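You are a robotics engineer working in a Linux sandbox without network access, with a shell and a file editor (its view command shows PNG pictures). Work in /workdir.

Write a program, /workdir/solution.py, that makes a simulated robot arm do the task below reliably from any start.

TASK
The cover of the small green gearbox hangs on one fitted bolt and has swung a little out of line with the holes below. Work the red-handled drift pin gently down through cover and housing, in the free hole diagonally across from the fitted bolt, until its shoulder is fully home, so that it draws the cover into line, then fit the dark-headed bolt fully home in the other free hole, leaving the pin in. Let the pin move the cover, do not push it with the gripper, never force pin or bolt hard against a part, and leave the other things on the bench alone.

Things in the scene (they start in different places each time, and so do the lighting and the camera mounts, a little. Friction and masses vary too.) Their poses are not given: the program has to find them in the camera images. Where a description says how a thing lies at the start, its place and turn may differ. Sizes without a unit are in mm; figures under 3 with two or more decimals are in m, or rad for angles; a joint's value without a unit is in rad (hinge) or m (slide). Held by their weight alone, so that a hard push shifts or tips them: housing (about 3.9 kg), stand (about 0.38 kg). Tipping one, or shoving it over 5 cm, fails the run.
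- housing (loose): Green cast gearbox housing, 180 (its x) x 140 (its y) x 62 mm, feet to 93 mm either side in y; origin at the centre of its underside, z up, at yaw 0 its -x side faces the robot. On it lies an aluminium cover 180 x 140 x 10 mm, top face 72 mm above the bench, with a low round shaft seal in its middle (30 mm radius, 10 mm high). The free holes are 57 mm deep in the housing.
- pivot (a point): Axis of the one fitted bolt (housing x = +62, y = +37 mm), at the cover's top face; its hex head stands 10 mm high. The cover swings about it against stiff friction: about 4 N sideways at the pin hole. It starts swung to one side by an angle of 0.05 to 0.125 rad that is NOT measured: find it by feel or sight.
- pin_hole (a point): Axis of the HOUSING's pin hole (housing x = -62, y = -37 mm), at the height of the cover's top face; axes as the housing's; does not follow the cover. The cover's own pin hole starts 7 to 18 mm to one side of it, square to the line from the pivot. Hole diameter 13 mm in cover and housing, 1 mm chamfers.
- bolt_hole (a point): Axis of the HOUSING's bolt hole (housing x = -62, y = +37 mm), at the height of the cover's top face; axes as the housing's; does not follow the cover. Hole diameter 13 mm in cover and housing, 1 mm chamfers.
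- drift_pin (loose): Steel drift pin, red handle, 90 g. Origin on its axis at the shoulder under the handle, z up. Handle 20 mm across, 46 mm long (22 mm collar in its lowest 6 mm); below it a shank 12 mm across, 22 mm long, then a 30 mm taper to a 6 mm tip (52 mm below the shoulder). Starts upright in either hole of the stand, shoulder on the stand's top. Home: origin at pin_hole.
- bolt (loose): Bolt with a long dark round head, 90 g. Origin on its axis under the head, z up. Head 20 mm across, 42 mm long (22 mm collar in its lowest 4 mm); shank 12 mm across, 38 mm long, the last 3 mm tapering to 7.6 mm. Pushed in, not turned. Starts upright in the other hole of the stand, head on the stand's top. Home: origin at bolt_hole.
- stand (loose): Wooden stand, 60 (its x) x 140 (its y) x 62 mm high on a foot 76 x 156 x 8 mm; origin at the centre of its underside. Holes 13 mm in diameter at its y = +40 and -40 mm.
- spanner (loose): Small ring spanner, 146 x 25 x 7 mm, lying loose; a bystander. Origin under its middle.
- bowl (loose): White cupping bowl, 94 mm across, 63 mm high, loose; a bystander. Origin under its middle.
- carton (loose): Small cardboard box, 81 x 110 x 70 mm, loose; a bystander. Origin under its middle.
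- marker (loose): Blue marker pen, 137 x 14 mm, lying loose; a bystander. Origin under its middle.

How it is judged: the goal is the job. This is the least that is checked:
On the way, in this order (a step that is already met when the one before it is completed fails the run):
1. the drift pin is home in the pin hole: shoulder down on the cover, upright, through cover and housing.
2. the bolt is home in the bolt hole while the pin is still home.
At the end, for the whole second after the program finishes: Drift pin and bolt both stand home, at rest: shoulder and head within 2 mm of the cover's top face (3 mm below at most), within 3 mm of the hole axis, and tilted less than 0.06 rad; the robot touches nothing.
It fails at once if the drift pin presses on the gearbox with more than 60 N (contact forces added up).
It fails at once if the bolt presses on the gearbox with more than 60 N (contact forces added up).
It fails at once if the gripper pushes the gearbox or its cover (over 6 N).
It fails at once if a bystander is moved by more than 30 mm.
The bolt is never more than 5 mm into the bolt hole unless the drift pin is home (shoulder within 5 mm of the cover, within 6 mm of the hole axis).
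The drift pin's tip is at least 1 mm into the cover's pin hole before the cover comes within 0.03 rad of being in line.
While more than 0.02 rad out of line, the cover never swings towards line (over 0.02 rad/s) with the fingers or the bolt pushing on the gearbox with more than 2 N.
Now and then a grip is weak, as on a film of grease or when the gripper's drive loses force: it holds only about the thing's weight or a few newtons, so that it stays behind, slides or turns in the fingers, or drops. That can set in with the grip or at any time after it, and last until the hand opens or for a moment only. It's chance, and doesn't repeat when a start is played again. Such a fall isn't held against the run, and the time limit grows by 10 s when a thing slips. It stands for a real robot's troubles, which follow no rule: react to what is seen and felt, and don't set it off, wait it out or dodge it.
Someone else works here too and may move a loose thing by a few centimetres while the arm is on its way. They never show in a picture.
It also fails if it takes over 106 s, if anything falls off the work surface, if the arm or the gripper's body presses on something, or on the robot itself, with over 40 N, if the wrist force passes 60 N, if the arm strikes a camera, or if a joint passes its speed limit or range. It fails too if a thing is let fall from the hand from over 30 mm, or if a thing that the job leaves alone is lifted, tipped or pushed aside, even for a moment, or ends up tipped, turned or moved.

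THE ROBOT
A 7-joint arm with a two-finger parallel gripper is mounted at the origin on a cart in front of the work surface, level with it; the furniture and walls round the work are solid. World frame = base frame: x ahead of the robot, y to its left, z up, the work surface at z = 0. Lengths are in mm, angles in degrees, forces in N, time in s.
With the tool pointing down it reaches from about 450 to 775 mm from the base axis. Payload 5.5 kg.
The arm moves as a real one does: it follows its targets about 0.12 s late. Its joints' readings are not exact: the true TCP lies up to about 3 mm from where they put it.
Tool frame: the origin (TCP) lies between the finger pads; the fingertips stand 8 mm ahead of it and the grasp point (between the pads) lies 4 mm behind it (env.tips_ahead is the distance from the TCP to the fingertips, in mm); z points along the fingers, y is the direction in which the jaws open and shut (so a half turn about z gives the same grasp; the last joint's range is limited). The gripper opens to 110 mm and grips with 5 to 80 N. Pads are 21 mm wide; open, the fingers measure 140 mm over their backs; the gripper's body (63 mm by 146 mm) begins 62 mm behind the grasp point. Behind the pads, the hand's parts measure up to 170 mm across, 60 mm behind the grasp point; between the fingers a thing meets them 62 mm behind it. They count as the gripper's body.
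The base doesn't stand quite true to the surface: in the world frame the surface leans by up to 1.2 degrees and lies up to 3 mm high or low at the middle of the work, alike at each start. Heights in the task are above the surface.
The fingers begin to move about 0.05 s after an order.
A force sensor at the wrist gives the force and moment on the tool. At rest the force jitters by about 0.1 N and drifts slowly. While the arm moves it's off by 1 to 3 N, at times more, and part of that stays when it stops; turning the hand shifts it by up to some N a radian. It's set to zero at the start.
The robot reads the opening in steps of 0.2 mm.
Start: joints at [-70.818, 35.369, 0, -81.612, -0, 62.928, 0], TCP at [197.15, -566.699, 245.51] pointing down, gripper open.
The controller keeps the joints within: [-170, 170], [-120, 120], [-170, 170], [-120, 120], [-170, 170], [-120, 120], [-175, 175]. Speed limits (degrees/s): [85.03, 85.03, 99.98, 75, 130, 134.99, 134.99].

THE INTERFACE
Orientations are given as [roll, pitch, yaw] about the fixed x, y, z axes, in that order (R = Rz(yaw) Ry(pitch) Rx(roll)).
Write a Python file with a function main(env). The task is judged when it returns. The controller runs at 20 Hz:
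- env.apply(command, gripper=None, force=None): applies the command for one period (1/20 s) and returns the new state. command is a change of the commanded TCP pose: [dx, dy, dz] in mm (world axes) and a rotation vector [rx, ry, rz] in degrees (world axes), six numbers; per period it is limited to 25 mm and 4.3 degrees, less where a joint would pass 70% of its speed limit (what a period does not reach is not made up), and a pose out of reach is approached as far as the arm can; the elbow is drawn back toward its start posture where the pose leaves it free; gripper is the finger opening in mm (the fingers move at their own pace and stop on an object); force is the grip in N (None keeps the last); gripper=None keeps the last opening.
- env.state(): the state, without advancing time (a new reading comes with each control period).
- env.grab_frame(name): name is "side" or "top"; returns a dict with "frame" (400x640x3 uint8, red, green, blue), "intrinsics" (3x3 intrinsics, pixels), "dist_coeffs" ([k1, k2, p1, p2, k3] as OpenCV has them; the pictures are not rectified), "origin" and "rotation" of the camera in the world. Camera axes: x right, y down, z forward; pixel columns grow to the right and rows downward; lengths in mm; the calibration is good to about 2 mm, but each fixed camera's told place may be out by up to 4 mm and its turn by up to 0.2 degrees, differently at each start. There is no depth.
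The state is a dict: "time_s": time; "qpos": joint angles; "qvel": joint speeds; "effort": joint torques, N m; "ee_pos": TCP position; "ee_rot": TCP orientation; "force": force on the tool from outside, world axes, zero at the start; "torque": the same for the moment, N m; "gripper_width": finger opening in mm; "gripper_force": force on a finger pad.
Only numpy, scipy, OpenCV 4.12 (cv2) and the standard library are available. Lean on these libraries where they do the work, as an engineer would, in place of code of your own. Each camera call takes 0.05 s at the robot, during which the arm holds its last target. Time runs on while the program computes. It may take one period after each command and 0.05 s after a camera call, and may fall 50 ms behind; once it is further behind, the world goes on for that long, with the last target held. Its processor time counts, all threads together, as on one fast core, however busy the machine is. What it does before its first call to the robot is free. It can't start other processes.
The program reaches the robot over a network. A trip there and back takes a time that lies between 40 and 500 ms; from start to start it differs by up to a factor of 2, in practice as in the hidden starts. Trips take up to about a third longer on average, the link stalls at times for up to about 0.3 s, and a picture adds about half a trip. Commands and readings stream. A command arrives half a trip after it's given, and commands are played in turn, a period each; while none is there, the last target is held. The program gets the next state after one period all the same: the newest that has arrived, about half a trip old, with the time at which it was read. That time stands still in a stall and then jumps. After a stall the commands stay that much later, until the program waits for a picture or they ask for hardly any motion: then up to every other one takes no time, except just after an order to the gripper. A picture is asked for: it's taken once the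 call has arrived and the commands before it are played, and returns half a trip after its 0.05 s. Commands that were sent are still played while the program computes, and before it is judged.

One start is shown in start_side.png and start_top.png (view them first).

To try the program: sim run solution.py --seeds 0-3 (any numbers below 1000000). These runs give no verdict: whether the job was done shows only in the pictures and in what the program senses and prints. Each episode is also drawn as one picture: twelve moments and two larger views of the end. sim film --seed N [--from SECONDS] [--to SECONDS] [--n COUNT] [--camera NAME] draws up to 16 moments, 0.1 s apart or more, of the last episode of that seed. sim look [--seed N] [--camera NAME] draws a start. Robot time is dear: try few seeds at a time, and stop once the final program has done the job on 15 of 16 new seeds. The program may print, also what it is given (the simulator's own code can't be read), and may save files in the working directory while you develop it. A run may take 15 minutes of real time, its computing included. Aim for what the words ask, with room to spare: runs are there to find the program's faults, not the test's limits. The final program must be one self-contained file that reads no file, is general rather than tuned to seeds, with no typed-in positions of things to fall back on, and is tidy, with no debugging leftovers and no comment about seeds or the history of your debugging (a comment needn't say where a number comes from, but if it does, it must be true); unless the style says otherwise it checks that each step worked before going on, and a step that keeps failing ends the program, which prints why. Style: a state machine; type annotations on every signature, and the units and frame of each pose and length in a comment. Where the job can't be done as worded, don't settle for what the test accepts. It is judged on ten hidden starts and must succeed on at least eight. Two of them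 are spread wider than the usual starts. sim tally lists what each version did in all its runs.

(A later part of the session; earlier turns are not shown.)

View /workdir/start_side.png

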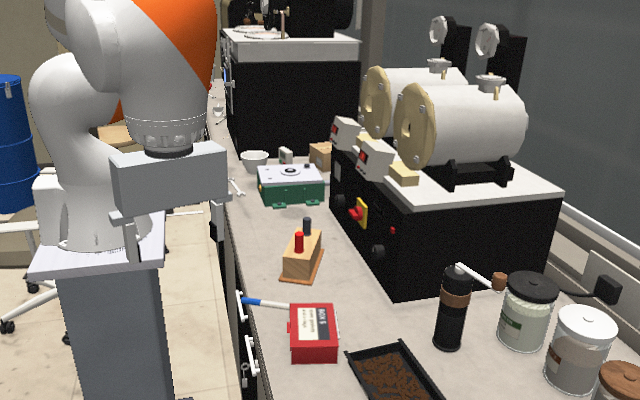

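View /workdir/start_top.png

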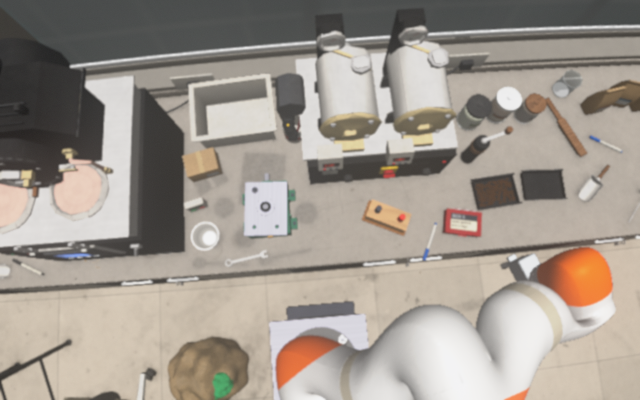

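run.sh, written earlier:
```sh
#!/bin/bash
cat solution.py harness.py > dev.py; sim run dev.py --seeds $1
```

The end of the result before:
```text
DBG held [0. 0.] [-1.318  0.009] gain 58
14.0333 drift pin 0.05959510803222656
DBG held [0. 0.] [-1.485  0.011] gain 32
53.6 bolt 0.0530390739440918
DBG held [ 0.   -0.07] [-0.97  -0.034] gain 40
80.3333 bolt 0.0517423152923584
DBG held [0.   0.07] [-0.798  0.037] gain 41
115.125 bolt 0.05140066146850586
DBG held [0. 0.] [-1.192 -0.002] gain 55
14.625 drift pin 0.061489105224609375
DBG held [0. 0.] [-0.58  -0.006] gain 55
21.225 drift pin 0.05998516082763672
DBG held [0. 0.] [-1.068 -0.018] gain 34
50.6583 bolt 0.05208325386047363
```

```bash
cd /workdir; ./run.sh 0-3 | grep -vE "DBG shows|drawn"
```

```text
seed 0: ran (55.8 s, 0.87 s of it while the program computed)
  peaks (forces smoothed over 0.04 s; joint_speed as a share of its limit): {'wrist_N': 18.38, 'joint_speed': 0.41}
  printed:
    run id 71858695
      0.0 s  drift pin: SURVEY
    DBG locate gearbox 0.96 [568.925 207.88    0.105  -0.09   -1.369   0.854] 0.074
    DBG locate stand 0.87 [471.483 -94.429   0.015  -1.329   0.714] 0.077
      0.0 s  drift pin: REACH
    DBG moved? stand [ 0.01 -0.  ] 0.093
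    DBG moved? stand [0.01 0.03] 0.126
      6.6 s  drift pin: GRASP
    DBG closed [ 0.18 -0.25  0.12] 19.602 20.203154683113098 yerr 0.0
             the grip is weak
      9.6 s  drift pin: GRASP
    DBG closed [-0.19 -0.42  0.1 ] 19.118 49.99999035757355 yerr 0.0
     11.3 s  drift pin: LIFT
     12.7 s  drift pin: CARRY
    DBG held [0. 0.] [-0.529 -0.015] gain 62
    DBG hold [ 1.  0. 76.] 49.999558863310085
     16.3 s  drift pin: ENTER
    DBG moved? gearbox [-0.    0.01] 0.084
    DBG enter [0. 0.] True 6.38 [-0.1 -0.1 -0.3]
     19.4 s  drift pin: DRAW
    DBG drag [  7.3 -10.7   0. ] [-1.2  3.6  0.6] 50.039263824146474
    DBG draw 0 0 True 13.21 [-1.1  2.1  0.7]
     22.9 s  drift pin: SEAT
    DBG seat False 52.08 [-1.9 -1.  12.4] 19.602 13.998910635709763
     28.3 s  drift pin: RELEASE
    DBG seated at [ -0.73  -0.21 -51.74] [ 0.7  0.3 -0.9] [511. 165.  72.] [ 472. -134.   62.]
     30.0 s  drift pin: VERIFY
    DBG standing [-2  0] [-2.04  0.82] gain 65
     30.0 s  bolt: REACH
    DBG moved? stand [-0.02  0.  ] 0.074
    DBG moved? stand [0.01 0.05] 0.098
     34.6 s  bolt: GRASP
    DBG closed [-0.18 -0.19  0.09] 19.844 3.004156992174103 yerr 0.0
             the grip is weak
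     37.6 s  bolt: GRASP
    DBG closed [0.03 0.28 0.19] 19.118 49.99990802905131 yerr 0.0
     39.5 s  bolt: LIFT
     40.7 s  bolt: CARRY
    DBG held [0. 0.] [0.12  0.016] gain 38
    DBG hold [ 2.48  0.   62.  ] 50.00006401137554
     44.4 s  bolt: ENTER
    DBG moved? gearbox [-0.03 -0.05] 0.073
    DBG enter [0. 0.] True 6.44 [-1.7  1.4  0.7]
     47.5 s  bolt: SEAT
    DBG seat False 37.92 [-3.2 -1.9 11.5] 19.602 14.002330123912543
     52.4 s  bolt: RELEASE
    DBG seated at [ -1.23   0.32 -37.57] [-0.2 -0.  -0.5] [503. 238.  72.] [471. -54.  62.]
     54.1 s  bolt: VERIFY
    DBG standing [-2  0] [-1.91  1.9 ] gain 46
    Done: the pin and the bolt are home.
seed 1: ran (64.36 s, 1.26 s of it while the program computed)
  peaks (forces smoothed over 0.04 s; joint_speed as a share of its limit): {'wrist_N': 32.44, 'joint_speed': 0.47}
  printed:
    run id 72498504
      0.0 s  drift pin: SURVEY
    DBG locate gearbox 0.94 [615.93  104.97    0.264  -0.096   2.601   1.488] 0.092
    DBG locate stand 0.90 [ 480.117 -113.571    0.275    3.003    1.674] 0.069
      0.0 s  drift pin: REACH
    DBG moved? stand [ 0.01 -0.  ] 0.073
    DBG moved? stand [0.05 0.03] 0.094
      7.1 s  drift pin: GRASP
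    DBG touch -5.0 [ 0.15 -1.24  0.98 -0.23 -0.04 -0.06]
    DBG closed [ 0.23  0.   -0.6 ] 19.118 49.96731287456669 yerr -5.0
      9.8 s  drift pin: LIFT
     11.2 s  drift pin: CARRY
    DBG held [0. 0.] [-0.299 -0.038] gain 59
    DBG hold [-6.03  0.   76.  ] 49.96756811912519
     14.3 s  drift pin: ENTER
    DBG moved? gearbox [0.01 0.02] 0.114
    DBG enter [0. 0.] False 4.72 [-0.6 -0.1  9.8]
     17.1 s  drift pin: DRAW
    DBG drag [  9.5 -10.1   0. ] [-0.9 -0.1 18.4] 50.14949769247323
    DBG draw 0 0 False 4.55 [-0.2  0.2  4.4]
    DBG drag [ 12.4 -12.9   0. ] [-1.1  0.1 26.7] 50.01053330954164
    DBG draw 4 0 False 5.75 [-2.   0.1 33.1]
    DBG drag [ 6.6 -7.4  0. ] [ 0.2  3.8 20.7] 50.00475859735161
    DBG draw -4 0 False 5.86 [-0.3  4.9 24.5]
    DBG drag [  7.4 -12.3   0. ] [-0.2 -2.5 16.4] 50.12147987657954
    DBG draw 0 3 False 6.08 [-0.3 -3.9 21.7]
    DBG drag [11.6 -8.   0. ] [ 0.9 -0.6 14.9] 50.020782568026334
    DBG draw 0 -3 False 6.17 [ 1.  -0.7 18.6]
    DBG drag [ 15.3 -15.7   0. ] [ 0.5 -0.3 12.6] 50.14287724538008
    DBG draw 8 0 False 6.22 [ 0.6  0.1 17. ]
     19.9 s  drift pin: WITHDRAW
             looking for the gearbox again
    DBG locate gearbox 0.94 [615.969 104.96    0.265  -0.097] 0.045
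     23.3 s  drift pin: CARRY
    DBG held [-6.    0.07] [-4.618  0.032] gain 66
    DBG hold [-4.25  0.   80.62] 49.998609172180295
     27.4 s  drift pin: ENTER
    DBG moved? gearbox [0.02 0.02] 0.112
    DBG enter [0. 0.] True 6.3 [ 0.3  0.1 -0.1]
     30.4 s  drift pin: DRAW
    DBG drag [  9.6 -10.2   0. ] [-2.2  3.7  1.2] 50.02644615015015
    DBG draw 0 0 True 13.46 [-1.   2.1  0.8]
     34.0 s  drift pin: SEAT
    DBG seat False 52.22 [-1.9 -0.4 10.1] 19.602 14.000751682324335
     39.3 s  drift pin: RELEASE
    DBG seated at [  0.28   0.49 -51.91] [ 1.3 -0.6 -0.1] [566.  53.  72.] [469. -75.  62.]
     41.1 s  drift pin: VERIFY
    DBG standing [0 0] [0.01 0.64] gain 97
     41.1 s  bolt: REACH
    DBG moved? stand [ 0.01 -0.07] 0.068
    DBG moved? stand [-0.03 -0.04] 0.093
     45.4 s  bolt: GRASP
    DBG closed [0.01 0.22 0.18] 19.118 50.0000073917181 yerr -5.0
     47.6 s  bolt: LIFT
     48.9 s  bolt: CARRY
    DBG held [0. 0.] [-0.7  -0.02] gain 50
    DBG hold [-4.84  0.   62.  ] 49.99988969670085
     52.5 s  bolt: ENTER
    DBG moved? gearbox [0.04 0.05] 0.088
    DBG enter [0. 0.] True 6.36 [-0.2  1.6  0.2]
     55.6 s  bolt: SEAT
    DBG seat False 38.14 [-2.6 -0.3 12.6] 19.602 14.003955182852224
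     60.7 s  bolt: RELEASE
    DBG seated at [ -0.35   0.21 -37.8 ] [-0.1  0.3 -0.1] [546. 124.  72.] [ 491. -152.   62.]
     62.6 s  bolt: VERIFY
    DBG standing [0 0] [-0.34  0.88] gain 83
    Done: the pin and the bolt are home.
seed 2: ran (60.97 s, 1.05 s of it while the program computed)
  peaks (forces smoothed over 0.04 s; joint_speed as a share of its limit): {'wrist_N': 22.97, 'joint_speed': 0.41}; upsets: ['housing was moved 19 mm at 15.0 s']
  printed:
    run id 72444114
      0.0 s  drift pin: SURVEY
    DBG locate gearbox 0.98 [520.542 198.685  -0.252  -0.071  -1.465  -0.699] 0.081
    DBG locate stand 0.85 [ 477.018 -234.526    0.146   -1.166   -0.586] 0.078
      0.0 s  drift pin: REACH
    DBG moved? stand [-0.   -0.03] 0.091
    DBG moved? stand [ 0.05 -0.03] 0.131
      6.6 s  drift pin: GRASP
    DBG touch -2.34 [ 0.1  -1.07  0.7  -0.2  -0.02 -0.  ]
    DBG closed [-0.01  0.13 -0.29] 19.118 49.99518738504101 yerr -2.34
      9.5 s  drift pin: LIFT
     10.9 s  drift pin: CARRY
    DBG held [0. 0.] [-1.116  0.016] gain 62
    DBG hold [ 2.28  0.   76.  ] 49.995146707361755
     15.5 s  drift pin: ENTER
    DBG moved? gearbox [5.57 0.34] 0.088
             looking for the gearbox again
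    DBG locate gearbox 0.97 [537.14  189.568  -0.253  -0.072] 0.045
     18.6 s  drift pin: CARRY
    DBG held [0. 0.] [-0.77   0.012] gain 61
    DBG hold [ 2.93  0.   76.  ] 13.995937183499336
     22.6 s  drift pin: ENTER
    DBG moved? gearbox [ 0.03 -0.11] 0.087
    DBG enter [0. 0.] True 6.37 [-0.   0.   0.4]
     25.7 s  drift pin: DRAW
    DBG drag [  2.6 -10.1   0. ] [-1.2  4.1  0.5] 50.04784861182998
    DBG draw 0 0 True 13.38 [-0.9  2.2  0.7]
     29.0 s  drift pin: SEAT
    DBG seat False 52.2 [-2.2 -0.6 14. ] 19.602 13.995656110346317
     34.5 s  drift pin: RELEASE
    DBG seated at [ -1.7    1.23 -51.84] [ 0.3  0.4 -1.2] [468. 169.  72.] [ 483. -274.   62.]
     36.2 s  drift pin: VERIFY
    DBG standing [0 0] [-0.65  0.91] gain 73
     36.2 s  bolt: REACH
    DBG moved? stand [-0.03 -0.16] 0.076
    DBG moved? stand [ 0.05 -0.14] 0.099
     41.7 s  bolt: GRASP
    DBG closed [-0.03  0.42  0.17] 19.118 49.99999414932063 yerr -2.34
     43.8 s  bolt: LIFT
     45.0 s  bolt: CARRY
    DBG held [0. 0.] [-1.159  0.034] gain 41
    DBG hold [ 2.88 -0.   62.  ] 50.00005510518349
     49.5 s  bolt: ENTER
    DBG moved? gearbox [-0.07 -0.06] 0.089
    DBG enter [0. 0.] True 6.39 [-1.5  2.   0.5]
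     52.5 s  bolt: SEAT
    DBG seat False 37.99 [-3.8 -1.8 14.1] 19.602 14.003482995321974
     57.5 s  bolt: RELEASE
    DBG seated at [ -1.36   0.38 -37.65] [-0.3  0.2 -0. ] [486. 241.  72.] [ 471. -195.   62.]
     59.3 s  bolt: VERIFY
    DBG standing [-2  0] [-1.92 -0.49] gain 21
    Done: the pin and the bolt are home.
seed 3: ran (61.42 s, 1.18 s of it while the program computed)
  peaks (forces smoothed over 0.04 s; joint_speed as a share of its limit): {'wrist_N': 17.28, 'joint_speed': 0.47}; upsets: ['housing was moved 25 mm at 11.8 s']
  printed:
    run id 71900781
      0.0 s  drift pin: SURVEY
    DBG locate gearbox 0.98 [559.133 196.757   0.042  -0.108   0.691   1.277] 0.079
    DBG locate stand 0.87 [ 503.633 -257.848   -0.155    0.472    0.829] 0.095
      0.0 s  drift pin: REACH
    DBG moved? stand [ 0.01 -0.03] 0.099
    DBG moved? stand [ 0.02 -0.1 ] 0.110
      6.2 s  drift pin: GRASP
    DBG touch 1.74 [-0.12  0.55  0.59  0.16 -0.03  0.02]
    DBG closed [-0.06 -0.46 -0.11] 19.118 49.99729609116912 yerr 1.74
      9.0 s  drift pin: LIFT
     10.4 s  drift pin: CARRY
    DBG held [ 0.   -0.07] [-1.658 -0.03 ] gain 51
    DBG hold [-2.16  0.   76.  ] 49.9974300339818
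     14.4 s  drift pin: ENTER
    DBG moved? gearbox [-5.06 -2.17] 0.132
             looking for the gearbox again
    DBG locate gearbox 0.97 [546.35  217.967   0.046  -0.111] 0.044
     17.4 s  drift pin: CARRY
    DBG held [0. 0.] [-1.304  0.015] gain 51
    DBG hold [-1.39  0.   76.  ] 13.997583501040936
     21.1 s  drift pin: ENTER
    DBG moved? gearbox [ 0.02 -0.  ] 0.105
    DBG enter [0. 0.] True 6.3 [0.3 0.1 0. ]
     24.0 s  drift pin: DRAW
    DBG drag [  8.1 -13.9   0. ] [-1.   3.5 -0.7] 50.041603259195355
    DBG draw 0 0 True 13.31 [-0.6  2.2  0.7]
     27.6 s  drift pin: SEAT
    DBG seat False 52.08 [-1.6 -2.  11.8] 19.602 14.001024942845106
     32.5 s  drift pin: RELEASE
    DBG seated at [ -0.71   2.38 -51.75] [ 1.5 -0.5 -0.8] [486. 178.  72.] [ 510. -218.   62.]
     34.2 s  drift pin: VERIFY
    DBG standing [-2  0] [-1.42  0.82] gain 71
     34.2 s  bolt: REACH
    DBG moved? stand [ 0.06 -0.08] 0.118
    DBG moved? stand [0.01 0.05] 0.173
     39.7 s  bolt: GRASP
    DBG closed [ 0.06 -0.11  0.06] 19.844 2.4114404164720327 yerr 1.74
             the grip is weak
     42.7 s  bolt: GRASP
    DBG closed [-0.11 -0.06  0.22] 19.118 49.99991926364601 yerr 1.74
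     44.4 s  bolt: LIFT
     45.6 s  bolt: CARRY
    DBG held [ 0.   -0.07] [-1.779 -0.067] gain 36
    DBG hold [-3.5  0.  62. ] 49.999766796827316
     50.3 s  bolt: ENTER
    DBG moved? gearbox [-0.02  0.01] 0.100
    DBG enter [0. 0.] True 6.49 [1.6 1.6 0.2]
     53.2 s  bolt: SEAT
    DBG seat False 38.1 [-1.3 -2.1 13.1] 19.602 14.003016211063368
     58.1 s  bolt: RELEASE
    DBG seated at [  0.79   0.2  -37.75] [ 1.1  0.1 -0.2] [483. 252.  72.] [ 497. -297.   62.]
     59.9 s  bolt: VERIFY
    DBG standing [0 0] [0.34 0.32] gain 62
    Done: the pin and the bolt are home.
4 run
```

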